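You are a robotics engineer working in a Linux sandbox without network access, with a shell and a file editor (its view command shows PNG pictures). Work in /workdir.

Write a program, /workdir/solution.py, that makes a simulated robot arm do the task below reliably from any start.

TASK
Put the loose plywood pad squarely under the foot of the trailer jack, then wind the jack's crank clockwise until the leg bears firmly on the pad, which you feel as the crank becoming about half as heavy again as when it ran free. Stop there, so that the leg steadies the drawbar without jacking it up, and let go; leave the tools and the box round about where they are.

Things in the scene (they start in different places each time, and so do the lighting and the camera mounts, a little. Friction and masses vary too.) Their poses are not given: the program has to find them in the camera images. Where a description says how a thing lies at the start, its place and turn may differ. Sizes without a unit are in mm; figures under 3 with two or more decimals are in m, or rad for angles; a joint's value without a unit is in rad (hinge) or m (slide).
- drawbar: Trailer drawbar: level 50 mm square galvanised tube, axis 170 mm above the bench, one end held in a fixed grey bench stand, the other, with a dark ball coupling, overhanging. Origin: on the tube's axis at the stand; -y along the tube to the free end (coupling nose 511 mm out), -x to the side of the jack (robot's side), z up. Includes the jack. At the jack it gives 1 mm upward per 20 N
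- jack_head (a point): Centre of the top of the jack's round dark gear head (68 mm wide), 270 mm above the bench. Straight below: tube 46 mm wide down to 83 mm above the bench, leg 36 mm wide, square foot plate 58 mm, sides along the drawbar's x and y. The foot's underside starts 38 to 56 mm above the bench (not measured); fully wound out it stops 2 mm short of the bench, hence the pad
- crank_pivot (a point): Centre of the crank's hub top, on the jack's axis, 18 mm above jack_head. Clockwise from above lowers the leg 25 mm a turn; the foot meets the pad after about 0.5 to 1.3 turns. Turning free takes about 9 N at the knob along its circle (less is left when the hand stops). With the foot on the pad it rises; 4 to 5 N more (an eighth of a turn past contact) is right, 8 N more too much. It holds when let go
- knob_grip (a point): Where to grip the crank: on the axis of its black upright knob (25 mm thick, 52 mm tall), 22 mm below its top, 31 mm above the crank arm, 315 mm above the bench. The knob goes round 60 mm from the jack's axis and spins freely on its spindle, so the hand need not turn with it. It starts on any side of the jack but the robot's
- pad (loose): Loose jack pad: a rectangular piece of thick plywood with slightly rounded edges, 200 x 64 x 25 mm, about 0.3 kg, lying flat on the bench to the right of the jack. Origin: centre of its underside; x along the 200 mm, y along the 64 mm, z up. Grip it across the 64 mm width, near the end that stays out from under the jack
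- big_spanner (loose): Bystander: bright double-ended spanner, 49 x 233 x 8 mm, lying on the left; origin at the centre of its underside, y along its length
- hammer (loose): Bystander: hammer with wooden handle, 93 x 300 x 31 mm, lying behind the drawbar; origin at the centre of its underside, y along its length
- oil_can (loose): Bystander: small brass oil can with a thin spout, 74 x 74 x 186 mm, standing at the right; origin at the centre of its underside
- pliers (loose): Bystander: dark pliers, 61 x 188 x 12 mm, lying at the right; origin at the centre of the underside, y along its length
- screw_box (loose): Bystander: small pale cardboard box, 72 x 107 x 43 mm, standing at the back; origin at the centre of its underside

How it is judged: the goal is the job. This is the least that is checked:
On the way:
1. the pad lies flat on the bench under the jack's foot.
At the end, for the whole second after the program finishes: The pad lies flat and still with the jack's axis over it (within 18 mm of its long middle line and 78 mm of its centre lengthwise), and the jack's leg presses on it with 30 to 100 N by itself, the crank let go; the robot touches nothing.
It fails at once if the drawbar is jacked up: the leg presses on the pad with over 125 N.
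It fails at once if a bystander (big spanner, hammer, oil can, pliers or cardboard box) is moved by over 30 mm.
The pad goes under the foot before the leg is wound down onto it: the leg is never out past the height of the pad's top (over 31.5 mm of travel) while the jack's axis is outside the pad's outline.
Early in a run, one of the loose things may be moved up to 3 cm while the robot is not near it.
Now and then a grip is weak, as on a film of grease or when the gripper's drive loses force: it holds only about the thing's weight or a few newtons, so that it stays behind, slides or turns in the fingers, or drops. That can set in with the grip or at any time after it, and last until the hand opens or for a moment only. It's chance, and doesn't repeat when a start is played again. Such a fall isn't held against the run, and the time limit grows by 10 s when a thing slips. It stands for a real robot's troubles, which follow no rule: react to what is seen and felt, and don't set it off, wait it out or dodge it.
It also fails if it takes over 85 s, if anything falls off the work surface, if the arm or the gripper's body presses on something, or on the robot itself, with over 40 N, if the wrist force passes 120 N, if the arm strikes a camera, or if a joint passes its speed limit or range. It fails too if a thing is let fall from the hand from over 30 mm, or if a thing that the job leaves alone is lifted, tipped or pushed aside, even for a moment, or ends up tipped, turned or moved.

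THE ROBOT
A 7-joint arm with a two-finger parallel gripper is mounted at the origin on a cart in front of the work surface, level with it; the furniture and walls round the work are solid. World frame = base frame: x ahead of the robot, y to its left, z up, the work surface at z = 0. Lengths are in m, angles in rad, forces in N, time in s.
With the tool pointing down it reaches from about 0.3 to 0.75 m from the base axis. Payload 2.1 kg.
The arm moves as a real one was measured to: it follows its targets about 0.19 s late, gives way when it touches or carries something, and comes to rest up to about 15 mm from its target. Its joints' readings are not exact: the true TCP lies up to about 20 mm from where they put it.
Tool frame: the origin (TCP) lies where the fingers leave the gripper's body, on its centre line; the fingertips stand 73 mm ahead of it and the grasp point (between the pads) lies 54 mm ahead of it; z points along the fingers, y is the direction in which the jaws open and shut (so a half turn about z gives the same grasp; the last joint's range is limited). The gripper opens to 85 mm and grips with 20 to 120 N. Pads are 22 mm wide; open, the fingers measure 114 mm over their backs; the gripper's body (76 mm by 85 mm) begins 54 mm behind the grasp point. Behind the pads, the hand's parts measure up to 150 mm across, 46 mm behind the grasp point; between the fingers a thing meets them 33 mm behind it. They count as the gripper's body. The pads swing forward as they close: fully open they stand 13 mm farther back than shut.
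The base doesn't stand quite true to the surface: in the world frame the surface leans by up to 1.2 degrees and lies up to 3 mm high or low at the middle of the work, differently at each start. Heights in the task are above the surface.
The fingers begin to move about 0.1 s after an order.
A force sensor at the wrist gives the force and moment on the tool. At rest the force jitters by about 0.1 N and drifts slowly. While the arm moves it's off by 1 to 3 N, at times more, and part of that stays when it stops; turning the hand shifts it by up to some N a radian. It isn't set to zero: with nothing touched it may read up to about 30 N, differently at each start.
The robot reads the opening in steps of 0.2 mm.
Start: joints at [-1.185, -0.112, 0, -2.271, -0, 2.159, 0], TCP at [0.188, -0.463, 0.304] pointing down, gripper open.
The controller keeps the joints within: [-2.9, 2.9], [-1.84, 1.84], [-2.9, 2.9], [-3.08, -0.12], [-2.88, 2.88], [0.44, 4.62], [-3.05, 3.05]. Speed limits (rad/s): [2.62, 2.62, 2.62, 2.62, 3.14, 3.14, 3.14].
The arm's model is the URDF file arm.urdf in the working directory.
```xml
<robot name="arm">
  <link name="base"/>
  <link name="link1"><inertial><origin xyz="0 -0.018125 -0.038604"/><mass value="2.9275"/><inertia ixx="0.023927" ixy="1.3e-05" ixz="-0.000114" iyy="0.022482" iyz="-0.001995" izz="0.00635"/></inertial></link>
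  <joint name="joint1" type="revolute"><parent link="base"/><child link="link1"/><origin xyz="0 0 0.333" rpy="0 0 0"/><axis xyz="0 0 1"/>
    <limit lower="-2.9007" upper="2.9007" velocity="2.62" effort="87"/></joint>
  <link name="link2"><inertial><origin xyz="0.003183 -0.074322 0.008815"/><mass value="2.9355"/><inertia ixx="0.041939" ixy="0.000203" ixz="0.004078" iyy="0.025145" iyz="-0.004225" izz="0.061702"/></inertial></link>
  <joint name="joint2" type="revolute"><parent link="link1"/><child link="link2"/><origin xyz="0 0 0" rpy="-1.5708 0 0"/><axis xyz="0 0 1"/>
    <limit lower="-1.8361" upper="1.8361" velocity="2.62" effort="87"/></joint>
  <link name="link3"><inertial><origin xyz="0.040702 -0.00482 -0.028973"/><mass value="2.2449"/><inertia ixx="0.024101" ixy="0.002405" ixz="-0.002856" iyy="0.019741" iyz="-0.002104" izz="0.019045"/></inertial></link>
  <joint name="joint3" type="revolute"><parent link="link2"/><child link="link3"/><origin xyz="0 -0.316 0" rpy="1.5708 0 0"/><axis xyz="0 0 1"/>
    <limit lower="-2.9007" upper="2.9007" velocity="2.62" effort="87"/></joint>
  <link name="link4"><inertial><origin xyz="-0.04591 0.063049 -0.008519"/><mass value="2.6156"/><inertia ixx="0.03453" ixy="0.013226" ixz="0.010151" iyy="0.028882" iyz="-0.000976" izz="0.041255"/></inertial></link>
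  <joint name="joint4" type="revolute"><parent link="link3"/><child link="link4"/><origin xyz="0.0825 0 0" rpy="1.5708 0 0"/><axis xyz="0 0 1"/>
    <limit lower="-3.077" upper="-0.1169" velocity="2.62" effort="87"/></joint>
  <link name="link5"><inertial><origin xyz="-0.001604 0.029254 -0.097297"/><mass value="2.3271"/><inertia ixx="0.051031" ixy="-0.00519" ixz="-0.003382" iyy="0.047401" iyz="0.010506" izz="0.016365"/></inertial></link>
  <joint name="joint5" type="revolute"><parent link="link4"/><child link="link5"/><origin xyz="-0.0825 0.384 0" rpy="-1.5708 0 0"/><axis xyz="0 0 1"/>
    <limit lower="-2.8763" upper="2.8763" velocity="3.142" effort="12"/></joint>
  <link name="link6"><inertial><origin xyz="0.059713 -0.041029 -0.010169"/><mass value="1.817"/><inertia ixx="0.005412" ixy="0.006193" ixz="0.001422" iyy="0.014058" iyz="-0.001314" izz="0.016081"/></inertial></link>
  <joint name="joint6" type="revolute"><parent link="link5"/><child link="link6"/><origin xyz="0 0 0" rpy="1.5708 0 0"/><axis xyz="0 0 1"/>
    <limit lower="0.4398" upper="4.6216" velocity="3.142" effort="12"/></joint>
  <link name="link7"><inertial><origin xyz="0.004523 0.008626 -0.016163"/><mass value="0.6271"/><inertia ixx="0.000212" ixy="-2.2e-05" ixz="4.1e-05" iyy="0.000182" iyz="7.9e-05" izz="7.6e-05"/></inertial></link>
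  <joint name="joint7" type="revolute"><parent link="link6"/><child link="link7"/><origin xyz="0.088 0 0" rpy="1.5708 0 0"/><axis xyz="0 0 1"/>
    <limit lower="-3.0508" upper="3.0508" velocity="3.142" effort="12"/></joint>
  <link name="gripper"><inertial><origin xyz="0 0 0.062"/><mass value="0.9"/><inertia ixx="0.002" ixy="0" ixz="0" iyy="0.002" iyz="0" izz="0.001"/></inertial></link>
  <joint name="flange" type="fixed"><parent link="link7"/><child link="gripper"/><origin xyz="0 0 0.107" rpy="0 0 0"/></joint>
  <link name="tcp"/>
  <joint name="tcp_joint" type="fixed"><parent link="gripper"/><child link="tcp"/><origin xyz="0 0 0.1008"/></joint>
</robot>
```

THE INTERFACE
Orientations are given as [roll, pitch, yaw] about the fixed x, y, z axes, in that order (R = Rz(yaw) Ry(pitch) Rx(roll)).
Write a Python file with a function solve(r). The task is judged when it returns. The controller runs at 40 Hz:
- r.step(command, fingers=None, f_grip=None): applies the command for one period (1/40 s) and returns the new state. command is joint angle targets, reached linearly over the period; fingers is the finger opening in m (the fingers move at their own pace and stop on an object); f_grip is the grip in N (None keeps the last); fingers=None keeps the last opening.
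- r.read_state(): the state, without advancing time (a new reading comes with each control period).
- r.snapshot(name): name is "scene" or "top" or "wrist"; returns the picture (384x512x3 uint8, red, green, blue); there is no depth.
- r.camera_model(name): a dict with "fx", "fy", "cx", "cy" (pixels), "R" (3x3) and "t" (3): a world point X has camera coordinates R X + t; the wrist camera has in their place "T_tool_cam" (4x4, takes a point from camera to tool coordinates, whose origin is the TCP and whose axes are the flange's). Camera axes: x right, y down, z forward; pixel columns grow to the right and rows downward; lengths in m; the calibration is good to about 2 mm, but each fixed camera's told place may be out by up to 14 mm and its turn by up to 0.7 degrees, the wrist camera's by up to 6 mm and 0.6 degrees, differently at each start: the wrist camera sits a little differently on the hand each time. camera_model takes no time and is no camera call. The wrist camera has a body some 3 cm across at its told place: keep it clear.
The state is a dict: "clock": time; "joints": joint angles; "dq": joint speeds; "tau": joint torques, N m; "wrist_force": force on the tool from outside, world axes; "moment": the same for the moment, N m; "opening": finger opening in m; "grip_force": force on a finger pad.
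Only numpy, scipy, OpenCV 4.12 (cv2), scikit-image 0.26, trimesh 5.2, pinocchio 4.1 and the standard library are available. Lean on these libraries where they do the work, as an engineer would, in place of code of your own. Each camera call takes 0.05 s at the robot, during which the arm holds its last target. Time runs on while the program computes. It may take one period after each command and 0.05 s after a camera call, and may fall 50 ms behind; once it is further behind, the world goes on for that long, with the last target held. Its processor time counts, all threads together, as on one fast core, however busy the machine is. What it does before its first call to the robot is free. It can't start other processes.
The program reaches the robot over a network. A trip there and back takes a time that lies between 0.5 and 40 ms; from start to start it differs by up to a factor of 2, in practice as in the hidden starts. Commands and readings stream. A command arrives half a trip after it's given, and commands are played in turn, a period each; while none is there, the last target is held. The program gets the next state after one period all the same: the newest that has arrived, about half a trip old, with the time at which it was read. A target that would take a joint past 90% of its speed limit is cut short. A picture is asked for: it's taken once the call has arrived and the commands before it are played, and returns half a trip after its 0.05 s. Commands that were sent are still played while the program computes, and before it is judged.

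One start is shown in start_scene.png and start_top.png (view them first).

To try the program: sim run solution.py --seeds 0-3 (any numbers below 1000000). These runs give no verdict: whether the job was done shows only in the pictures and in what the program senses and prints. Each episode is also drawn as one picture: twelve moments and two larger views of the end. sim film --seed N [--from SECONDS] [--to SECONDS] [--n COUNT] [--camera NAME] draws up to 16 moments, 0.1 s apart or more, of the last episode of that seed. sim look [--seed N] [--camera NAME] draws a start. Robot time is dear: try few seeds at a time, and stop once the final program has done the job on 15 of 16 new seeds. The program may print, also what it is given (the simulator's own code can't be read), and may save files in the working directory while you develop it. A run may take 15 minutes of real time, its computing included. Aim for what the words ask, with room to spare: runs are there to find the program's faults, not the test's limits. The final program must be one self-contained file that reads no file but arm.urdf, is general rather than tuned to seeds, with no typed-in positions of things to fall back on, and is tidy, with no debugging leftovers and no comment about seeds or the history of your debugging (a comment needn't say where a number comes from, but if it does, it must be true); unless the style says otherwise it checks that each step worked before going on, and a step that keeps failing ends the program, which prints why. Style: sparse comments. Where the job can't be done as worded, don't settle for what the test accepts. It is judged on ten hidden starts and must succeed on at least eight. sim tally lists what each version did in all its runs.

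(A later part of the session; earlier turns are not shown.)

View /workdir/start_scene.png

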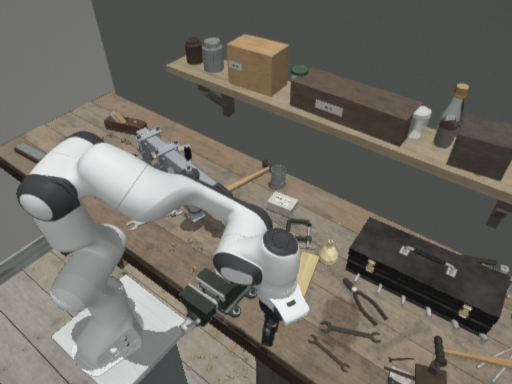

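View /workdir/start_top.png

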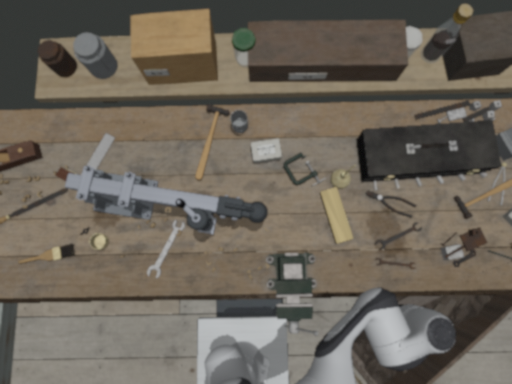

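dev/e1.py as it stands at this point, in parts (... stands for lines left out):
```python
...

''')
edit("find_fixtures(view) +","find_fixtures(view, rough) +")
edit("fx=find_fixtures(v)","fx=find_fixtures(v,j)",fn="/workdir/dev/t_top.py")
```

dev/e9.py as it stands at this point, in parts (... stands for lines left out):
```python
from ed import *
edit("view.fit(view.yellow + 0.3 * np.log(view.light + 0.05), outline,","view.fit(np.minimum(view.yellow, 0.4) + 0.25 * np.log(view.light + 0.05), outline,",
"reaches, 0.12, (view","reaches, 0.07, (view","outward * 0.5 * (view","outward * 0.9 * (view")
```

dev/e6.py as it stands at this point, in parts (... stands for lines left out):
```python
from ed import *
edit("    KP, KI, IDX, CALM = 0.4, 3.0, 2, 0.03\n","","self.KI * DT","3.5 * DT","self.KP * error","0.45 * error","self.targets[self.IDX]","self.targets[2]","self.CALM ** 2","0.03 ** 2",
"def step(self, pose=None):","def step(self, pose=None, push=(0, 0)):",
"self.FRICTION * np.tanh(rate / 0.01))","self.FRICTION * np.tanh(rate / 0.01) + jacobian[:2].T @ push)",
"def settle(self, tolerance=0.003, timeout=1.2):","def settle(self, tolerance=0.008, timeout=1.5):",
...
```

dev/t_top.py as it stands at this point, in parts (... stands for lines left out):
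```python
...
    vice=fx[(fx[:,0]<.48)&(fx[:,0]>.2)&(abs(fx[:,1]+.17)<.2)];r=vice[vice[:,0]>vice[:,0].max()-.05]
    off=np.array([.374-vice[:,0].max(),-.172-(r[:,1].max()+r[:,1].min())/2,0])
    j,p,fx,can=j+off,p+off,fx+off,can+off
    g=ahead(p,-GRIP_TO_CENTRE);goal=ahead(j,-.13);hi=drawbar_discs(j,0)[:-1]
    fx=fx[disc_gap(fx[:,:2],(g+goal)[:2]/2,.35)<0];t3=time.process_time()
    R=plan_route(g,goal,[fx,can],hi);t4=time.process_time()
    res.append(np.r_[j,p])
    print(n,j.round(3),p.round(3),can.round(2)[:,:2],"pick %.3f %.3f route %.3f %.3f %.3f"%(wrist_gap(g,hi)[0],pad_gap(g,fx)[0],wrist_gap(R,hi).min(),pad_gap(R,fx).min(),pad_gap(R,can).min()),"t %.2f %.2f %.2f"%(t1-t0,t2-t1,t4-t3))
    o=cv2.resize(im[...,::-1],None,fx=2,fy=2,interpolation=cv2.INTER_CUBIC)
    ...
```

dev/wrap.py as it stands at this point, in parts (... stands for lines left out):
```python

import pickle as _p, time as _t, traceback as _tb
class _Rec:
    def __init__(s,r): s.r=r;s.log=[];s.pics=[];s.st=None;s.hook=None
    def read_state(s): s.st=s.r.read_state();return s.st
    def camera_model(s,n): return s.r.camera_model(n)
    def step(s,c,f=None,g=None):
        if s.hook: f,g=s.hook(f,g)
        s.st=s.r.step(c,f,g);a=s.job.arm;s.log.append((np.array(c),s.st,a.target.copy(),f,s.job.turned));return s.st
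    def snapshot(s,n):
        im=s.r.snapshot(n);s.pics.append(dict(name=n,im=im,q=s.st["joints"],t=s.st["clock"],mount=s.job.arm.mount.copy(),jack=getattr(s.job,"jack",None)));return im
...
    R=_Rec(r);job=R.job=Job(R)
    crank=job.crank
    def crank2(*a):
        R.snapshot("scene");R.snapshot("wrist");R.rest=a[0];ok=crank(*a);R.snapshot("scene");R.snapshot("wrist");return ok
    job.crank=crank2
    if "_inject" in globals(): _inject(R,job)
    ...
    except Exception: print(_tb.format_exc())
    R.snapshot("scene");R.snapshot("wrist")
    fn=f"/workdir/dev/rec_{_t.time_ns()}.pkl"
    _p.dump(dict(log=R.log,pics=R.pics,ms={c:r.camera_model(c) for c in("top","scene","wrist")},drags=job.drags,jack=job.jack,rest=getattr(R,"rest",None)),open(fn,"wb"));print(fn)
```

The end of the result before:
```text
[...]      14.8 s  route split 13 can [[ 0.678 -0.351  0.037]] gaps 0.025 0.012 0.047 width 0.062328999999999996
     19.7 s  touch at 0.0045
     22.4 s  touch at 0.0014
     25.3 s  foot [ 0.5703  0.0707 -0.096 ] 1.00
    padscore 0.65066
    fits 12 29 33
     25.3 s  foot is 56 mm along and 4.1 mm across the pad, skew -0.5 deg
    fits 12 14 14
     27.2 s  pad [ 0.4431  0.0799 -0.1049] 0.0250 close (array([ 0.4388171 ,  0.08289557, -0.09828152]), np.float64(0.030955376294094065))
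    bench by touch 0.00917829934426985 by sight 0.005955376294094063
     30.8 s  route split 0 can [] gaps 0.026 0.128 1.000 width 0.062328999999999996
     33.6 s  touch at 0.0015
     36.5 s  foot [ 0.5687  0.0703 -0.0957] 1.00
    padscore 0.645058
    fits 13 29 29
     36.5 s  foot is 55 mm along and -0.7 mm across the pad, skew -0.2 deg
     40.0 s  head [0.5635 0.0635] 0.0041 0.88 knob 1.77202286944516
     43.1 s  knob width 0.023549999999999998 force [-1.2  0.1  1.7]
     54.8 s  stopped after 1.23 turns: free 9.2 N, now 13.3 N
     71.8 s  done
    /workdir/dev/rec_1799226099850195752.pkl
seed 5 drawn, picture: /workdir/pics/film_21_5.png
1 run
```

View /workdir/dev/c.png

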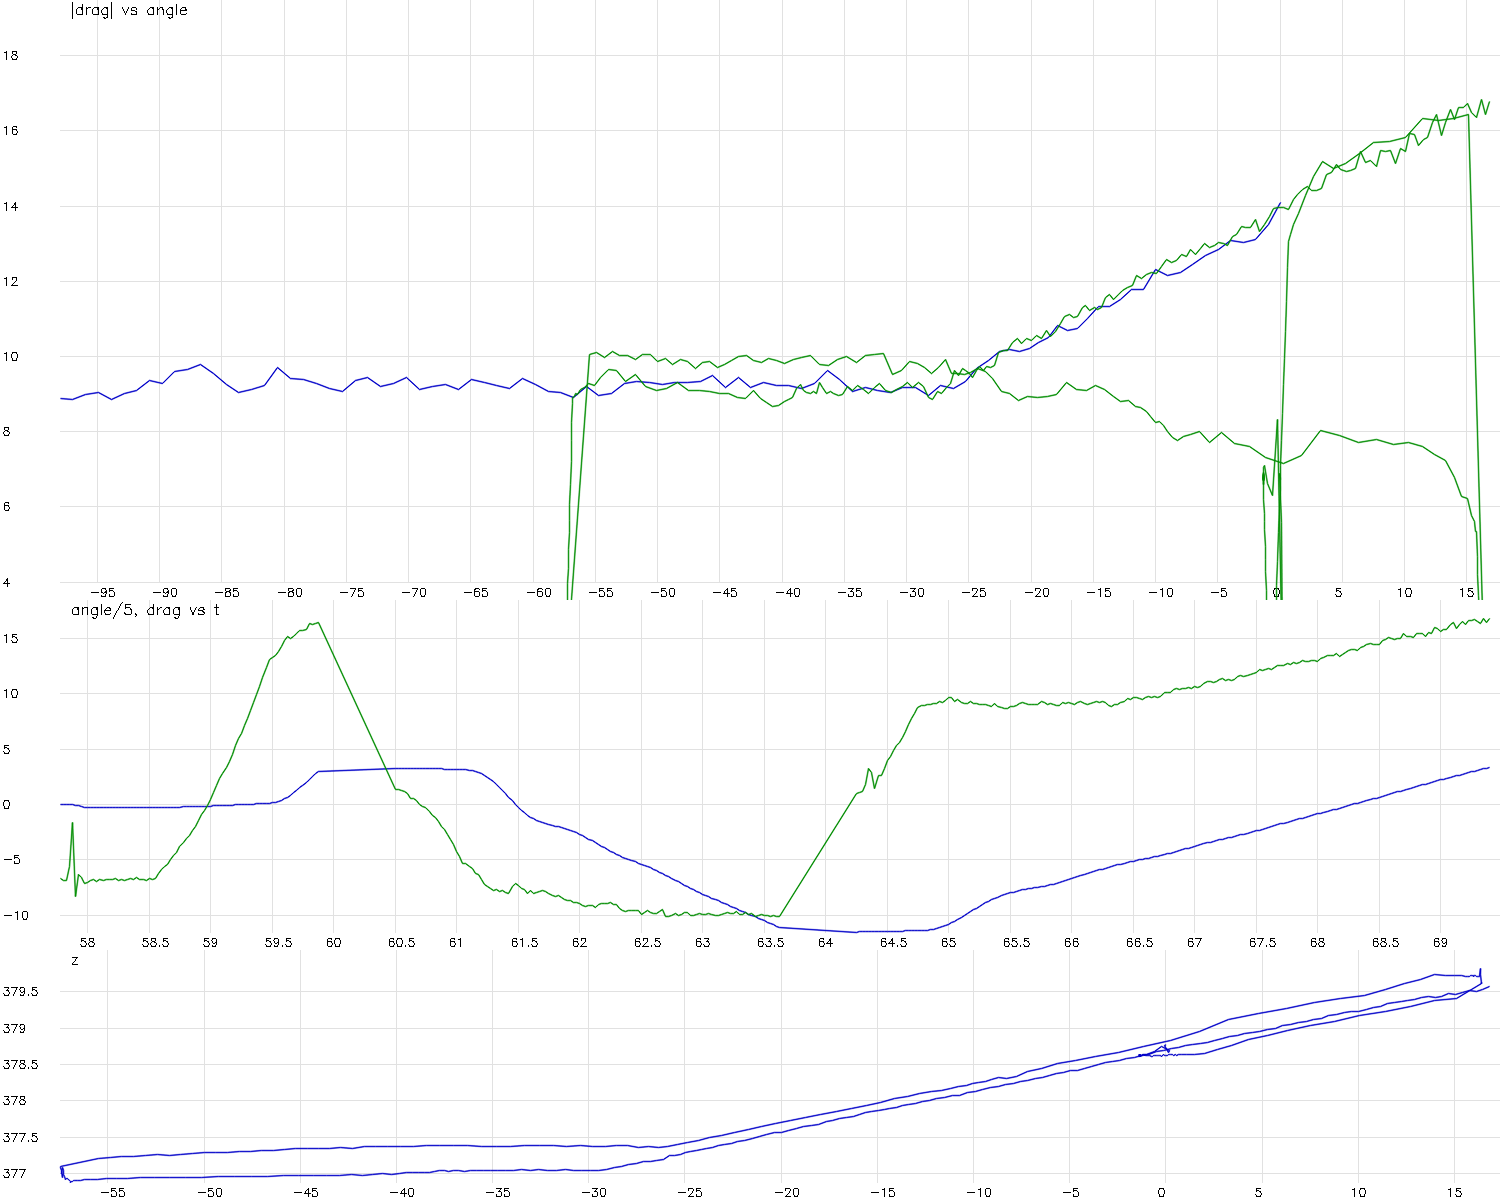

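```bash
cd /workdir; cat > dev/t5.py <<'E'
exec(open("dev/t_top.py").read().split("ims=[]")[0])
import io,contextlib
out=[]
for n,im,M in items:
    v=View(im,M,pin.SE3(M["R"],M["t"]).inverse().homogeneous);j=find_drawbar(v)
    U=np.stack(np.meshgrid(np.arange(.16,-.24,-.001),np.arange(.16,-.06,-.001),indexing="ij"),-1)
    px=v.project(at_height(to_world(j,U),.005));o=cv2.remap(im,px.astype("f4"),None,cv2.INTER_CUBIC)[...,::-1].copy()
    m=(v.sample(v.steel,px)>.4)&(v.sample(v.light,px)>1.25)&(U[...,0]<-.05)
    g=box_gap(U[m],[-.058,0],PAD_HALF).min(initial=.2);f=box_gap(U[m],[-.13,0],[.011,.057]).min(initial=.2)
    cv2.rectangle(o,(128,118),(192,318),(255,0,0));cv2.rectangle(o,(103,279),(217,301),(0,0,255));cv2.putText(o,"%s %.0f %.0f"%(n,g*1e3,f*1e3),(2,392),0,.55,(0,255,255))
    out.append((g,-j[0]-j[1]*.8,o))
a=[o[2] for o in sorted(out,key=lambda o:o[0])[:9]];b=[o[2] for o in sorted(out,key=lambda o:o[1])[:9]]
print(np.sort([o[0] for o in out]).round(3))
cv2.imwrite("dev/a.png",np.vstack([np.hstack(a),np.hstack(b)]))
E
python dev/t5.py
```

View /workdir/dev/a.png

```text
[-0.004  0.016  0.072  0.074  0.075  0.078  0.088  0.089  0.091  0.092
  0.097  0.099  0.109  0.111  0.112  0.115  0.117  0.118  0.118  0.123
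  0.126  0.2    0.2    0.2    0.2    0.2    0.2    0.2    0.2    0.2
  0.2    0.2    0.2    0.2    0.2    0.2    0.2    0.2    0.2    0.2
  0.2    0.2    0.2    0.2    0.2    0.2    0.2    0.2    0.2    0.2
  0.2    0.2    0.2    0.2    0.2    0.2    0.2    0.2    0.2    0.2
  0.2    0.2    0.2    0.2    0.2    0.2    0.2    0.2    0.2    0.2
  0.2    0.2  ]
```

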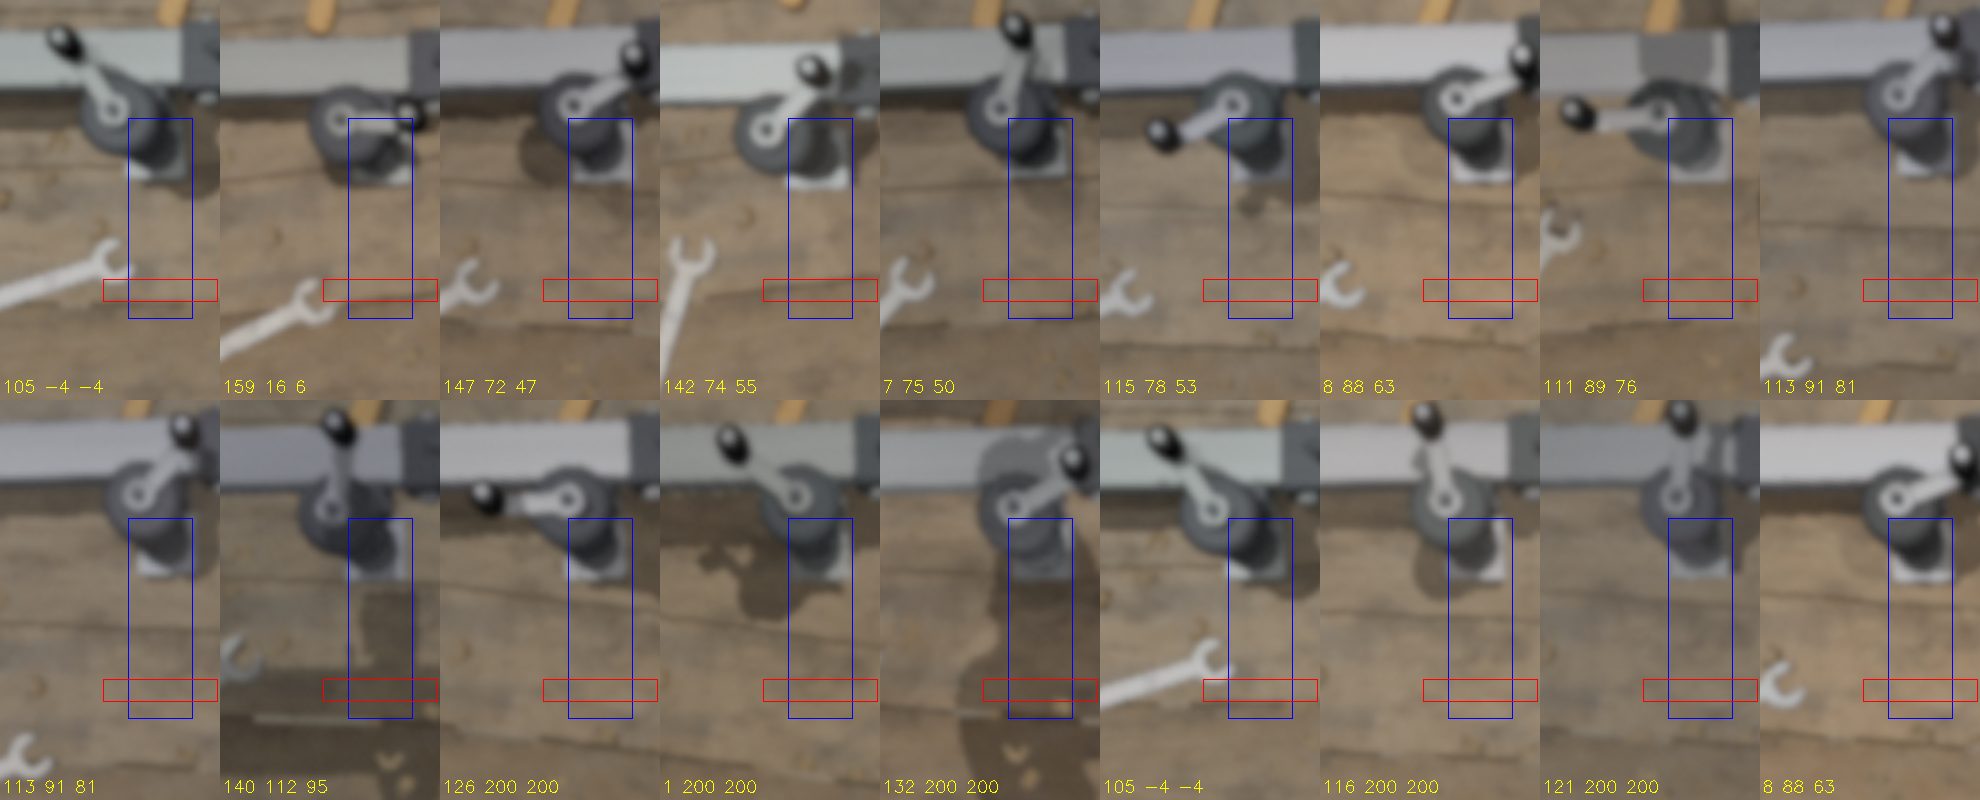

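```bash
cd /workdir; cat > dev/e11.py <<'E'
from ed import *
edit('    print("padscore", score)\n','','    print("fits", near_end, left, right)\n','',"outward * 0.9 * (view","outward * 0.5 * (view",
"jack[:2], 0.025, 0.045, 0.0015","jack[:2], 0.035, 0.045, 0.0015",
"CRANK_SPEED = np.radians(40)\nLOAD_RISE = 4.4\n","FREE_SPEED, LOADED_SPEED = np.radians(40), np.radians(14)\nFREE_DRAG = 9.0\nRISE_AT_CONTACT, RISE_AT_STOP = 1.5, 4.5\n",
"# Route\n",'''def room_for_pad(view, jack):
    """The least turn of the pad about the jack's axis that keeps it off a tool lying on its left."""
    cells = np.stack(np.mgrid[-0.19:-0.06:0.003, 0:0.07:0.003], -1)
    tool = cells[view.sample(view.steel, view.project(at_height(to_world(jack, cells), 0.005))) > 0.5]
    for yaw in np.arange(0, 0.41, 0.04):
        if box_gap(turn(tool, -yaw), [-CENTRE_TO_JACK, 0], PAD_HALF).min(initial=1.0) > 0.014:
            return yaw
    raise Failed("there is no room for the pad in front of the jack")


# Route
''',
"        self.trim = np.zeros(7)\n","        self.trim, self.push = np.zeros(7), np.zeros(2)\n",
"        self.fingers, self.grip = OPEN, 80\n        self.mount = robot.camera_model(\"wrist\")[\"T_tool_cam\"].copy()\n","        self.fingers, self.grip = OPEN, None\n        self.mount, self.mount_checked = robot.camera_model(\"wrist\")[\"T_tool_cam\"].copy(), False\n",
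"def step(self, pose=None, push=(0, 0)):","def step(self, pose=None):","jacobian[:2].T @ push)","jacobian[:2].T @ self.push)",
"        self.trim *= 0.3\n","        self.trim *= 0.3\n        self.push = np.zeros(2)\n",
"    def give_way(self):\n",'    def give_way(self):\n        """Stay where the hand is, and stop pressing."""\n',
"    def set_fingers(self, opening):\n        self.fingers = opening","    def set_fingers(self, opening, grip=None):\n        self.fingers, self.grip = opening, grip","i > 9 and","i > 11 and",
"    def top_view(self):",'''    def grip_failing(self, width):
        return abs(self.state["opening"] - width) > 0.0025 or self.state["grip_force"] < 10

    def top_view(self):''')
between("    def wrist_view(self):","def solve",'''    def wrist_view(self):
        """A wrist picture; the first one that shows the fingertips well also corrects the camera's mount."""
        image, model = self.robot.snapshot("wrist"), self.robot.camera_model("wrist")
        if not self.mount_checked:
            error, share = mount_error(View(image, model, self.mount))
            if share > 0.85 and np.abs(error).max() < 0.011:
                self.mount[:3, 3] -= error
                self.mount_checked = True
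        tool = self.tool()
        view = View(image, model, tool @ self.mount)
        view.visible = finger_mask(view, tool)
        return view


# The job

class Job:
    def __init__(self, robot):
        self.arm = Arm(robot)
        self.aside = np.r_[self.arm.target[:2], SAFE_Z, 0]
        self.jack = self.knob_angle = self.pad_turn = self.fixtures = self.top_offset = None
        self.bench = 0.0
        self.turned, self.free_drag, self.free_samples = 0.0, FREE_DRAG, []

    def report(self, text):
        print(f"{self.arm.state['clock']:5.1f} s  {text}")

    def run(self):
        self.survey()
        self.place_pad()
        self.wind_down()

    def over_jack(self):
        """The hand pose that puts the wrist camera on the jack's axis."""
        return np.r_[self.jack[:2] - [self.arm.mount[0, 3], 0], SAFE_Z, 0]

    def before_foot(self):
        return hand_at(ahead(self.jack, -CENTRE_TO_JACK - GRIP_TO_CENTRE), 0.30)

    def above(self, grip, z):
        """A hand pose over the place to grip, drawn back as far as the wrist needs to pass the drawbar."""
        gap = wrist_gap(grip, np.vstack([drawbar_discs(self.jack), knob_disc(self.jack, self.knob_angle)]))[0]
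        return hand_at(ahead(grip, -np.clip(0.04 - gap, 0, 0.035)), z)

    def pad_goal(self):
        return ahead(self.jack + [0, 0, self.pad_turn or 0], -CENTRE_TO_JACK - GRIP_TO_CENTRE)

    def survey(self):
        arm = self.arm
        view = arm.top_view()
        self.jack = rough = find_drawbar(view)
        if rough is None:
            raise Failed("the drawbar is not seen from above")
        arm.move(hand_at(ahead(rough, -0.13), SAFE_Z), self.over_jack(), speed=0.22)
        self.look_at_crank()
        arm.move(hand_at(ahead(self.jack, -0.14), SAFE_Z - 0.02), self.before_foot(), speed=0.16)
        self.look_at_foot()
        self.top_offset = np.r_[self.jack[:2] - rough[:2], 0]
        self.fixtures = find_fixtures(view, rough) + self.top_offset
        self.report(f"jack found at {self.jack.round(3)}")

    def look_at_crank(self):
        """Find the jack's axis and the knob from above; give the height at which to grip the knob."""
        for _ in range(3):
            self.arm.settle()
            view = self.arm.wrist_view()
            axis, bench, share = fit_head(view, self.jack)
            angle = find_knob(view, axis, bench)
            if np.linalg.norm(axis - self.jack[:2]) < 0.07:
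                self.jack = np.r_[axis, self.jack[2]]
            if share > 0.5 and angle is not None and np.linalg.norm(axis - view.pose[:2, 3]) < 0.035:
                self.jack[2], self.knob_angle = fit_bar_yaw(view, self.jack, bench), angle
                return KNOB_Z + np.clip(bench, self.bench - 0.01, self.bench + 0.01)
            self.arm.move(self.over_jack())
        raise Failed("the jack's head and knob are not made out")

    def look_at_foot(self):
        for _ in range(3):
            self.arm.settle()
            view = self.arm.wrist_view()
            foot, share = fit_foot(view, self.jack, self.bench)
            if share > 0.55:
                self.jack = foot
                return view
            self.arm.move(self.arm.target + [0, 0, 0.03, 0])
        raise Failed("the jack's foot is not made out")

    def spot_pad(self):
        """Roughly find the place to grip, anywhere within the arm's reach, in the top camera."""
        pad = find_pad(self.arm.top_view(), PAD_THICK, np.array([0.5, -0.1]), [0.25, 0.5], np.arange(-1.5, 1.55, 0.1), 0.006)
        if pad is None:
            raise Failed("the pad is not seen from above")
        return ahead(pad + self.top_offset, -GRIP_TO_CENTRE)

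    def look_at_pad(self, grip):
        """Find the place to grip near where it is expected, or None; near the jack, find the foot too."""
        if np.linalg.norm(grip[:2] - self.pad_goal()[:2]) < 0.03:
            self.arm.move(self.before_foot())
            view = self.look_at_foot()
        else:
            self.arm.move(self.above(grip, 0.33))
            self.arm.settle()
            view = self.arm.wrist_view()
        z = self.bench + PAD_THICK
        pad = find_pad(view, z, ahead(grip, GRIP_TO_CENTRE)[:2], 0.07, grip[2] + np.arange(-0.48, 0.49, 0.04), 0.003)
        if pad is None:
            return None
        return fit_pad(view, ahead(pad, -GRIP_TO_CENTRE), z, [0.01, 0.01, 0.05, 0.01], (6, 3))[0]

    def pad_is_placed(self, grip, slack):
        along, across = to_local(ahead(grip, GRIP_TO_CENTRE), self.jack[:2])
        if abs(across) < PAD_HALF[1]:
            self.report(f"the jack's axis is {along * 1e3:.0f} mm along the pad and {across * 1e3:.1f} mm across it, "
                        f"{np.degrees(grip[2] - self.jack[2]):.1f} degrees off square")
        return abs(along - CENTRE_TO_JACK) < 0.01 and abs(across) < slack and abs(grip[2] - self.pad_goal()[2]) < 0.05

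    def place_pad(self):
        arm, expected = self.arm, self.spot_pad()
        for attempt in range(7):
            grip = self.look_at_pad(expected)
            if grip is None:
                self.report("the pad is not where expected")
                arm.move(np.r_[arm.target[:2], SAFE_Z, arm.target[3]])
                arm.move(self.aside)
                expected = self.spot_pad()
                arm.move(self.above(expected, SAFE_Z))
            elif self.pad_is_placed(grip, 0.003 if attempt < 2 else 0.005):
                return
            else:
                expected = self.move_pad(grip)
                self.let_go()
                arm.move(self.above(arm.target[[0, 1, 3]], max(arm.target[2], self.bench + 0.12)))
        raise Failed("the pad could not be put under the foot")

    def move_pad(self, seen):
        """Grip the pad and take it to the jack, as far as that goes well; give where it is left."""
        arm, top = self.arm, self.bench + PAD_THICK
        if not arm.move(self.above(seen, top + TIP_OPEN + 0.04), speed=0.18, stop=arm.bump_guard(12)):
            self.report("the hand met something on its way down")
            return seen
        arm.settle()
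        grip, top = fit_pad(arm.wrist_view(), seen, top, [0.01, 0.01, 0.01, 0.008], (18, 8, 4))
        if grip is None:
            self.report("the pad is not made out from close by")
            return seen
        self.bench = top - PAD_THICK
        if not arm.move(hand_at(grip, self.bench + TIP_ON_PAD + TIP_CLEARANCE), speed=0.06, stop=arm.bump_guard(8)):
            self.report("the fingers met something at the pad")
            return seen
        arm.settle(0.0015)
        width = arm.set_fingers(0.045, PAD_GRIP)
        if abs(width - 2 * PAD_HALF[1]) > 0.004:
            self.report(f"the fingers closed to {width * 1e3:.0f} mm, not on the pad")
            return seen

        view = arm.top_view()
        if self.pad_turn is None:
            self.pad_turn = room_for_pad(view, self.jack - self.top_offset)
        can = find_can(view, ahead(grip, GRIP_TO_CENTRE) - self.top_offset) + self.top_offset
        goal = self.pad_goal()
        goal[:2] = to_world(goal, 0.7 * to_local(seen, grip[:2]))  # from on high the foot is misjudged as the pad was
        fixtures = self.fixtures[disc_gap(self.fixtures[:, :2], (grip + goal)[:2] / 2, 0.35) < 0]
        if not self.carry(plan_route(grip, goal, [fixtures, can], drawbar_discs(self.jack)), width):
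            self.report("the pad slipped or caught on something")
            arm.hold(0.3)
        if arm.state["opening"] > 0.055 and not arm.touch_down(0.04, 5, 0.012):
            raise Failed("the bench is not felt under the pad")
        return arm.pose()[[0, 1, 3]]

    def carry(self, route, width):
        """Carry the pad low, feel for the bench beside the jack, and skim in under the foot."""
        arm = self.arm
        bumped = arm.bump_guard(14)

        def trouble():
            return arm.grip_failing(width) or bumped()

        def follow(poses, lift, speed):
            z = arm.target[2] + lift
            return (arm.move(arm.target + [0, 0, lift, 0], stop=trouble)
                    and arm.move(*[hand_at(p, z) for p in poses], speed=speed, stop=trouble))

        clear = pad_gap(route, np.array([[*self.jack[:2], FOOT_HALF * np.sqrt(2)]])) > 0.015
        split = max(clear.argmin(), 1)
        if split > 1:
            if not follow(route[1:split], CARRY_LIFT, 0.11):
                return False
            arm.settle()
            if trouble() or not arm.touch_down(0.045, 6, 0.018):
                return False
        if not follow(route[split:], SLIDE_LIFT, 0.06):
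            return False
        arm.settle(0.001)
        return not trouble()

    def let_go(self):
        if self.arm.set_fingers(OPEN) < OPEN - 0.008:
            raise Failed("the fingers do not open")

    def wind_down(self):
        arm = self.arm
        for _ in range(5):
            arm.move(np.r_[arm.target[:2], SAFE_Z, arm.target[3]])
            arm.move(self.over_jack())
            z = self.look_at_crank() + GRASP_POINT + 0.005
            knob = np.r_[knob_disc(self.jack, self.knob_angle)[:2], 0]
            arm.move(hand_at(knob, z + 0.06))
            if not arm.move(hand_at(knob, z), speed=0.08, stop=arm.bump_guard(10)):
                self.report("the hand met something at the knob")
                continue
            arm.settle(0.0015)
            arm.hold(0.35)
            rest = arm.force()
            width = arm.set_fingers(0, KNOB_GRIP)
            done = abs(width - 2 * KNOB_RADIUS) < 0.004 and self.crank(rest, width)
            self.let_go()
            arm.give_way()
            if done:
                arm.move(arm.target + [0, 0, 0.07, 0])
                arm.settle()
                return
            self.report(f"no hold on the knob after {self.turned / (2 * np.pi):.2f} turns")
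        raise Failed("the knob could not be held")

    def crank(self, rest, width):
        """Turn the held knob clockwise until it is heavy enough; False if the grip fails.

        The hand yields along the crank's arm and its axis, so that the force left is the crank's drag.
        """
        arm = self.arm
        centre, z = self.jack[:2].copy(), arm.target[2]
        aim = angle = self.knob_angle
        speed = push = 0.0
        drags = deque([0.0] * 10, maxlen=10)
        loaded = False
        for i in range(round(30 / DT)):
            wanted = LOADED_SPEED if loaded or i * DT < 0.8 else FREE_SPEED
            speed += np.clip(wanted - speed, -3 * FREE_SPEED * DT, 1.5 * FREE_SPEED * DT)
            aim = max(aim - speed * DT, angle - 0.15 * speed - 0.05)
            arm.push = turn([0, -push], aim)
            arm.step(np.r_[centre + turn([CRANK_RADIUS, 0], aim), z, 0])

            x, y = turn(arm.pose()[:2] - centre, -angle)
            advance = -np.arctan2(y, x)
            angle, self.turned = angle - advance, self.turned + advance
            force = arm.force(1) - rest
            radial, drag = turn(force[:2], -angle)
            drags.append(drag)
            push += 3 * DT * (max(drag, FREE_DRAG - 1) - push)
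            centre += turn([0.001 * DT * radial, 0], angle)
            z += 0.0007 * DT * force[2]

            level, under_way = np.mean(drags), i * DT > 1.2
            if arm.grip_failing(width) or under_way and level < FREE_DRAG / 2:
                self.free_samples = [s for s in self.free_samples if s[0] < self.turned - 0.25]
                arm.give_way()
                return False
            rise = level - self.free_drag
            loaded = rise > (RISE_AT_CONTACT / 2 if loaded else RISE_AT_CONTACT)
            if under_way and (not loaded or self.turned < EARLIEST_CONTACT):
                self.note_free_drag(drag)
            if rise > RISE_AT_STOP and self.turned > EARLIEST_CONTACT:
                arm.give_way()
                arm.push = turn([0, -0.4 * level], angle)  # easing back would unload the leg
                self.report(f"stopped after {self.turned / (2 * np.pi):.2f} turns: the crank's drag rose "
                            f"from {self.free_drag:.1f} N to {np.mean(list(drags)[-4:]):.1f} N")
                return True
            if level > 2 * FREE_DRAG or self.turned > LATEST_STOP:
                break
        arm.give_way()
        self.let_go()
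        raise Failed(f"the crank does not behave: its drag is {level:.1f} N after {self.turned / (2 * np.pi):.2f} turns")

    def note_free_drag(self, drag):
        """Keep the free drag up to date from a stretch that ended before any contact not yet noticed."""
        self.free_samples.append((self.turned, drag))
        earlier = [d for turned, d in self.free_samples if turned < self.turned - 0.4]
        if len(earlier) > 20:
            self.free_drag = np.median(earlier[-80:])


''')
edit("    def touch_down(self, depth, press):","    def touch_down(self, depth, press, speed):","int(depth / 0.018 / DT)","int(depth / speed / DT)","0.018 * DT, 0]","speed * DT, 0]",
"CARRY_LIFT, SLIDE_LIFT = 0.022, 0.004\n","CARRY_LIFT, SLIDE_LIFT = 0.022, 0.004\nTIP_CLEARANCE = 0.013  # keeps the fingers above flat tools\n",
"  # ahead of the TCP\n","  # ahead of the TCP\nPAD_GRIP, KNOB_GRIP = 100, 60\nSAFE_Z = 0.45  # the fingers pass over the knob\n",
"RISE_AT_CONTACT, RISE_AT_STOP = 1.5, 4.5\n","RISE_AT_CONTACT, RISE_AT_STOP = 1.5, 4.5\nEARLIEST_CONTACT, LATEST_STOP = 0.4 * 2 * np.pi, 1.6 * 2 * np.pi\n",
"top there, or None.","top there; None if unsure.","else None\n\n\ndef fit_head","else (None, None)\n\n\ndef fit_head")
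between("def drawbar_discs","def seen_from",'''def drawbar_discs(jack):
    bar = [[BAR_BEHIND, y, 0.034] for y in np.arange(0.1, BALL_ALONG, -0.02)]
    discs = np.array(bar + [[BAR_BEHIND, BALL_ALONG, BALL_RADIUS], [0, 0, HEAD_RADIUS]])
    return at_height(to_world(jack, discs[:, :2]), discs[:, 2])


def knob_disc(jack, angle):
    return np.r_[jack[:2] + turn([CRANK_RADIUS, 0], angle), KNOB_RADIUS]


''')
edit("drawbar_discs(j,0)[:-1]","drawbar_discs(j)","    res.append(np.r_[j,p])","    res.append(np.r_[j,p]);print('room',room_for_pad(v,j-off),end=' ')",fn="/workdir/dev/t_top.py")
edit("drags=job.drags,","drags=R.drags,","s.hook=None","s.hook=None;s.drags=[];s.on=False","return s.st\n    def snapshot","""s.note();return s.st
    def note(s):
        if s.on:
            a=s.job.arm;T=a.tool(s.st["joints"]);p=T[:2,3]+.054*T[:2,2]-s.job.jack[:2];s.drags.append((s.job.turned,turn((s.st["wrist_force"]-s.rest)[:2],-np.arctan2(p[1],p[0]))[1]))
    def snapshot""",'R.snapshot("scene");R.snapshot("wrist");R.rest=a[0];ok=crank(*a);R.snapshot("scene");R.snapshot("wrist");return ok','R.snapshot("scene");R.rest=a[0];R.on=True;ok=crank(*a);R.on=False;return ok',fn="/workdir/dev/wrap.py")
E
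python dev/e11.py; sed -i 's/return pose if score > 0.45 else None/print("%.2f"%score,end=" ");&/;s/return pose if score > 0.15/print("%.2f"%score,end=" ");&/' solution.py; OMP_NUM_THREADS=1 python dev/t_top.py | cut -c1-130; sed -i 's/print("%.2f"%score,end=" ");//' solution.py; grep -n print solution.py
```

```text
0.66 0.66 room 0.0 0 [0.581 0.025 0.025] [ 0.502 -0.315  0.3  ] [[ 0.67 -0.35]] pick 0.193 0.032 route 0.025 0.019 0.035 t 0.11 0.
0.62 0.65 room 0.0 1 [0.596 0.097 0.137] [ 0.497 -0.182  0.   ] [[ 0.62 -0.34]] pick 0.191 0.021 route 0.025 0.021 0.094 t 0.11 0.
0.71 0.66 room 0.0 2 [0.565 0.02  0.075] [ 0.497 -0.22   0.1  ] [[ 0.67 -0.34]] pick 0.127 0.020 route 0.025 0.020 0.086 t 0.11 0.
0.72 0.66 room 0.0 3 [0.545 0.101 0.062] [ 0.491 -0.313  0.1  ] [[ 0.68 -0.37]] pick 0.216 0.038 route 0.025 0.022 0.053 t 0.11 0.
0.72 0.63 room 0.0 4 [ 0.508  0.119 -0.05 ] [ 0.496 -0.164  0.3  ] [] pick 0.095 0.018 route 0.025 0.018 1.000 t 0.11 0.03 0.09
0.78 0.66 room 0.0 5 [ 0.55   0.079 -0.125] [ 0.497 -0.291 -0.6  ] [[ 0.66 -0.34]] pick 0.095 0.035 route 0.025 0.019 0.029 t 0.11
0.72 0.59 room 0.0 6 [ 0.536  0.111 -0.   ] [ 0.514 -0.232  0.3  ] [[ 0.62 -0.36]] pick 0.154 0.011 route 0.025 0.011 0.088 t 0.11
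0.70 0.63 room 0.0 7 [ 0.541  0.121 -0.05 ] [ 0.526 -0.293 -0.2  ] [[ 0.65 -0.35]] pick 0.144 0.005 route 0.025 0.005 -0.000 t 0.1
0.74 0.62 room 0.0 8 [0.568 0.101 0.075] [ 0.532 -0.312 -0.6  ] [[ 0.74 -0.32]] pick 0.149 0.067 route 0.025 0.020 0.070 t 0.12 0.
0.71 0.65 room 0.0 9 [0.568 0.05  0.2  ] [ 0.51  -0.212  0.   ] [[ 0.67 -0.36]] pick 0.161 0.009 route 0.025 0.009 0.097 t 0.12 0.
0.64 0.60 room 0.0 10 [ 0.506  0.025 -0.113] [ 0.489 -0.243  0.   ] [[ 0.62 -0.36]] pick 0.069 0.019 route 0.017 0.019 0.057 t 0.1
0.76 0.67 room 0.0 11 [ 0.505  0.079 -0.05 ] [ 0.489 -0.267  0.3  ] [[ 0.61 -0.36]] pick 0.141 0.016 route 0.019 0.016 0.056 t 0.1
0.65 0.66 room 0.0 100 [ 0.558  0.038 -0.225] [ 0.505 -0.232  0.   ] [[ 0.64 -0.36]] pick 0.081 0.021 route 0.025 0.021 0.062 t 0.
0.73 0.68 room 0.0 101 [ 0.552  0.062 -0.113] [ 0.503 -0.356 -0.5  ] [[ 0.69 -0.37]] pick 0.137 0.074 route 0.025 0.017 0.050 t 0.
0.72 0.42 room 0.0 102 [ 0.476  0.069 -0.   ] [ 0.736 -0.378 -0.4  ] [] pick 0.177 0.023 route 0.018 0.015 1.000 t 0.12 0.03 0.21
0.70 0.67 room 0.0 103 [0.569 0.018 0.05 ] [ 0.468 -0.316 -0.1  ] [[ 0.67 -0.38]] pick 0.195 0.020 route 0.025 0.020 0.063 t 0.12 
0.70 0.63 room 0.0 104 [ 0.491  0.102 -0.125] [ 0.485 -0.282 -0.3  ] [[ 0.67 -0.39]] pick 0.096 0.020 route 0.018 0.017 0.069 t 0.
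0.67 0.68 room 0.2 105 [0.521 0.179 0.012] [ 0.49  -0.169  0.   ] [] pick 0.139 0.014 route 0.025 0.014 1.000 t 0.12 0.03 0.09
0.73 0.60 room 0.0 106 [0.533 0.065 0.012] [ 0.464 -0.32  -0.4  ] [[ 0.63 -0.35]] pick 0.156 0.021 route 0.025 0.018 0.029 t 0.12 
0.73 0.58 room 0.0 107 [0.546 0.054 0.075] [ 0.47  -0.255 -0.3  ] [[ 0.66 -0.37]] pick 0.150 -0.002 route 0.025 -0.002 0.072 t 0.1
0.66 0.62 room 0.0 108 [ 0.589  0.043 -0.113] [ 0.468 -0.261 -0.1  ] [[ 0.66 -0.38]] pick 0.174 0.002 route 0.025 0.002 0.082 t 0.
0.72 0.66 room 0.0 109 [ 0.563  0.064 -0.1  ] [ 0.475 -0.308 -0.1  ] [[ 0.64 -0.36]] pick 0.170 0.024 route 0.025 0.021 0.033 t 0.
0.79 0.64 room 0.0 110 [ 0.556  0.115 -0.075] [ 0.444 -0.303  0.2  ] [[ 0.63 -0.39]] pick 0.248 0.006 route 0.025 0.006 0.055 t 0.
0.68 0.65 room 0.0 111 [ 0.541  0.136 -0.038] [ 0.497 -0.36   0.   ] [[ 0.65 -0.35]] pick 0.247 0.061 route 0.025 0.025 0.020 t 0.
0.82 0.67 room 0.0 112 [ 0.489  0.139 -0.163] [ 0.507 -0.208 -0.1  ] [[ 0.64 -0.36]] pick 0.063 0.014 route 0.018 0.014 0.079 t 0.
0.66 0.66 room 0.0 113 [ 0.604  0.107 -0.   ] [ 0.439 -0.315  0.1  ] [[ 0.66 -0.36]] pick 0.299 0.014 route 0.025 0.014 0.043 t 0.
0.63 0.66 room 0.0 114 [ 0.563  0.042 -0.063] [ 0.511 -0.306  0.1  ] [[ 0.74 -0.34]] pick 0.152 0.020 route 0.025 0.020 0.087 t 0.
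0.73 0.60 room 0.0 115 [0.576 0.096 0.012] [ 0.479 -0.235 -0.3  ] [[ 0.63 -0.36]] pick 0.164 0.005 route 0.025 0.005 0.056 t 0.12 
0.60 0.66 room 0.0 116 [ 0.594  0.08  -0.   ] [ 0.507 -0.305  0.   ] [[ 0.65 -0.36]] pick 0.204 0.048 route 0.025 0.026 0.013 t 0.
0.69 0.67 room 0.0 117 [ 0.523  0.074 -0.025] [ 0.479 -0.286 -0.3  ] [[ 0.63 -0.37]] pick 0.123 0.020 route 0.025 0.019 0.031 t 0.
0.75 0.68 room 0.0 118 [ 0.542  0.072 -0.   ] [ 0.493 -0.34  -0.1  ] [[ 0.65 -0.36]] pick 0.182 0.041 route 0.025 0.022 0.021 t 0.
0.69 0.43 room 0.0 119 [0.555 0.081 0.037] [ 0.718 -0.374 -0.6  ] [] pick 0.137 0.013 route -0.017 -0.031 1.000 t 0.11 0.03 0.18
0.66 0.66 room 0.0 120 [ 0.551  0.008 -0.05 ] [ 0.505 -0.281  0.5  ] [[ 0.68 -0.34]] pick 0.114 0.027 route 0.025 0.027 0.066 t 0.
0.57 0.45 room 0.0 121 [0.565 0.087 0.075] [ 0.531 -0.255 -0.2  ] [[ 0.64 -0.35]] pick 0.132 0.000 route 0.025 0.000 0.008 t 0.11 
0.70 0.43 room 0.0 122 [ 0.508  0.057 -0.163] [ 0.703 -0.386 -0.3  ] [] pick 0.146 0.032 route 0.019 0.019 1.000 t 0.11 0.03 0.29
0.78 0.58 room 0.0 123 [ 0.516  0.031 -0.15 ] [ 0.484 -0.344  0.2  ] [[ 0.67 -0.35]] pick 0.146 0.049 route 0.017 0.020 0.041 t 0.
0.71 0.66 room 0.0 124 [ 0.491  0.082 -0.113] [ 0.49  -0.279  0.   ] [[ 0.67 -0.34]] pick 0.102 0.019 route 0.014 0.012 0.049 t 0.
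0.63 0.61 room 0.0 125 [ 0.551  0.017 -0.225] [ 0.484 -0.336 -0.3  ] [[ 0.65 -0.36]] pick 0.102 0.045 route 0.025 0.028 0.024 t 0.
0.69 0.61 room 0.0 126 [0.567 0.118 0.137] [ 0.475 -0.215  0.   ] [[ 0.67 -0.37]] pick 0.211 0.002 route 0.025 0.002 0.114 t 0.12 
0.62 0.64 room 0.0 127 [0.596 0.036 0.187] [ 0.511 -0.152 -0.3  ] [[ 0.65 -0.34]] pick 0.117 0.026 route 0.025 0.026 0.104 t 0.12 
0.72 0.65 room 0.0 128 [ 0.539  0.041 -0.   ] [ 0.516 -0.139  0.   ] [] pick 0.046 0.040 route 0.025 0.032 1.000 t 0.12 0.03 0.05
0.64 0.64 room 0.0 129 [ 0.636 -0.019  0.087] [ 0.516 -0.25  -0.2  ] [[ 0.67 -0.38]] pick 0.180 0.005 route 0.025 0.005 0.067 t 0.
0.72 0.70 room 0.0 130 [ 0.507  0.023 -0.   ] [ 0.48  -0.313  0.2  ] [[ 0.63 -0.34]] pick 0.145 0.029 route 0.021 0.021 0.009 t 0.
0.71 0.68 room 0.0 131 [0.585 0.022 0.112] [ 0.514 -0.341 -0.5  ] [[ 0.67 -0.36]] pick 0.156 0.062 route 0.025 0.018 0.017 t 0.11 
0.68 0.55 room 0.0 132 [0.551 0.107 0.025] [ 0.511 -0.262  0.3  ] [[ 0.64 -0.38]] pick 0.188 0.014 route 0.025 0.014 0.083 t 0.12 
0.62 0.68 room 0.0 133 [0.566 0.053 0.037] [ 0.493 -0.216  0.   ] [[ 0.67 -0.37]] pick 0.147 0.018 route 0.025 0.018 0.109 t 0.12 
0.68 0.66 room 0.0 134 [ 0.508  0.036 -0.063] [ 0.486 -0.314 -0.1  ] [[ 0.68 -0.37]] pick 0.110 0.036 route 0.019 0.021 0.064 t 0.
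0.64 0.65 room 0.0 135 [0.563 0.01  0.037] [ 0.492 -0.152  0.5  ] [] pick 0.073 0.017 route 0.025 0.017 1.000 t 0.12 0.03 0.11
0.68 0.44 room 0.0 136 [0.568 0.053 0.037] [ 0.519 -0.19  -0.2  ] [] pick 0.110 0.014 route 0.025 0.014 1.000 t 0.12 0.03 0.08
0.67 0.56 room 0.0 137 [0.572 0.056 0.125] [ 0.505 -0.252 -0.2  ] [[ 0.65 -0.38]] pick 0.159 0.024 route 0.025 0.021 0.051 t 0.12 
0.67 0.51 room 0.0 138 [ 0.546  0.094 -0.   ] [ 0.503 -0.246 -0.6  ] [[ 0.64 -0.36]] pick 0.091 0.034 route 0.025 0.021 0.041 t 0.
0.73 0.63 room 0.0 139 [ 0.544  0.062 -0.05 ] [ 0.505 -0.244 -0.5  ] [[ 0.6  -0.38]] pick 0.072 0.027 route 0.025 0.019 0.030 t 0.
0.72 0.60 room 0.0 140 [0.55  0.14  0.012] [ 0.494 -0.291 -0.3  ] [[ 0.69 -0.34]] pick 0.186 0.026 route 0.025 0.021 0.062 t 0.12 
0.78 0.68 room 0.0 141 [ 0.51   0.082 -0.15 ] [ 0.505 -0.261 -0.2  ] [[ 0.65 -0.36]] pick 0.068 0.023 route 0.017 0.019 0.037 t 0.
0.72 0.42 room 0.0 142 [ 0.513  0.156 -0.15 ] [ 0.744 -0.401 -0.3  ] [] pick 0.263 0.034 route 0.020 -0.031 1.000 t 0.12 0.03 0.23
0.74 0.61 room 0.0 143 [ 0.508  0.034 -0.   ] [ 0.481 -0.241 -0.3  ] [[ 0.65 -0.36]] pick 0.082 0.008 route 0.025 0.008 0.063 t 0.
0.65 0.61 room 0.0 144 [ 0.522  0.074 -0.   ] [ 0.474 -0.2    0.   ] [[ 0.65 -0.35]] pick 0.120 0.002 route 0.025 0.002 0.104 t 0.
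0.80 0.64 room 0.0 145 [ 0.515  0.002 -0.2  ] [ 0.504 -0.312 -0.2  ] [[ 0.63 -0.38]] pick 0.048 0.017 route 0.013 0.016 0.003 t 0.
0.74 0.67 room 0.0 146 [ 0.542  0.103 -0.025] [ 0.455 -0.337 -0.4  ] [[ 0.63 -0.36]] pick 0.199 0.022 route 0.025 0.019 0.027 t 0.
0.78 0.66 room 0.0 147 [0.549 0.117 0.075] [ 0.515 -0.342 -0.3  ] [[ 0.7  -0.36]] pick 0.204 0.062 route 0.025 0.020 0.045 t 0.12 
0.65 0.65 room 0.0 148 [0.616 0.014 0.075] [ 0.488 -0.279 -0.4  ] [[ 0.67 -0.38]] pick 0.189 0.023 route 0.025 0.017 0.073 t 0.12 
0.68 0.54 room 0.0 149 [0.557 0.093 0.05 ] [ 0.449 -0.295  0.2  ] [[ 0.62 -0.38]] pick 0.251 0.001 route 0.025 0.001 0.046 t 0.12 
0.64 0.65 room 0.0 150 [0.574 0.078 0.1  ] [ 0.493 -0.198 -0.1  ] [[ 0.69 -0.34]] pick 0.166 0.018 route 0.025 0.018 0.104 t 0.12 
0.56 0.40 room 0.0 151 [0.568 0.075 0.137] [ 0.642 -0.318  1.5  ] [] pick 0.176 -0.032 route 0.025 -0.032 1.000 t 0.12 0.03 0.17
0.75 0.65 room 0.0 152 [ 0.533 -0.    -0.125] [ 0.486 -0.358  0.4  ] [[ 0.69 -0.35]] pick 0.165 0.070 route 0.022 0.025 0.058 t 0.
0.64 0.69 room 0.0 153 [ 0.526  0.066 -0.05 ] [ 0.469 -0.342 -0.2  ] [[ 0.65 -0.36]] pick 0.168 0.041 route 0.025 0.021 0.042 t 0.
0.66 0.64 room 0.0 154 [ 0.513  0.051 -0.   ] [ 0.481 -0.312  0.3  ] [[ 0.67 -0.38]] pick 0.173 0.037 route 0.025 0.018 0.069 t 0.
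0.74 0.63 room 0.0 155 [ 0.541  0.05  -0.075] [ 0.507 -0.213  0.2  ] [] pick 0.093 0.012 route 0.025 0.012 1.000 t 0.12 0.03 0.10
0.73 0.46 room 0.0 156 [ 0.546 -0.003 -0.   ] [ 0.479 -0.324 -0.3  ] [[ 0.64 -0.35]] pick 0.130 0.031 route 0.025 0.028 0.028 t 0.
0.66 0.67 room 0.0 157 [ 0.548  0.046 -0.05 ] [ 0.463 -0.32   0.4  ] [[ 0.64 -0.38]] pick 0.204 0.039 route 0.025 0.018 0.062 t 0.
0.59 0.67 room 0.0 158 [ 0.524  0.036 -0.25 ] [ 0.522 -0.337 -0.5  ] [[ 0.69 -0.36]] pick 0.058 0.054 route 0.017 0.017 0.026 t 0.
0.74 0.65 room 0.0 159 [ 0.519  0.121 -0.1  ] [ 0.5  -0.15 -0.3 ] [] pick 0.055 0.019 route 0.025 0.019 1.000 t 0.11 0.03 0.09
[ 0.476 -0.019 -0.25   0.439 -0.401 -0.6  ] [ 0.636  0.179  0.2    0.744 -0.139  1.5  ]
560:        print(f"{self.arm.state['clock']:5.1f} s  {text}")
```

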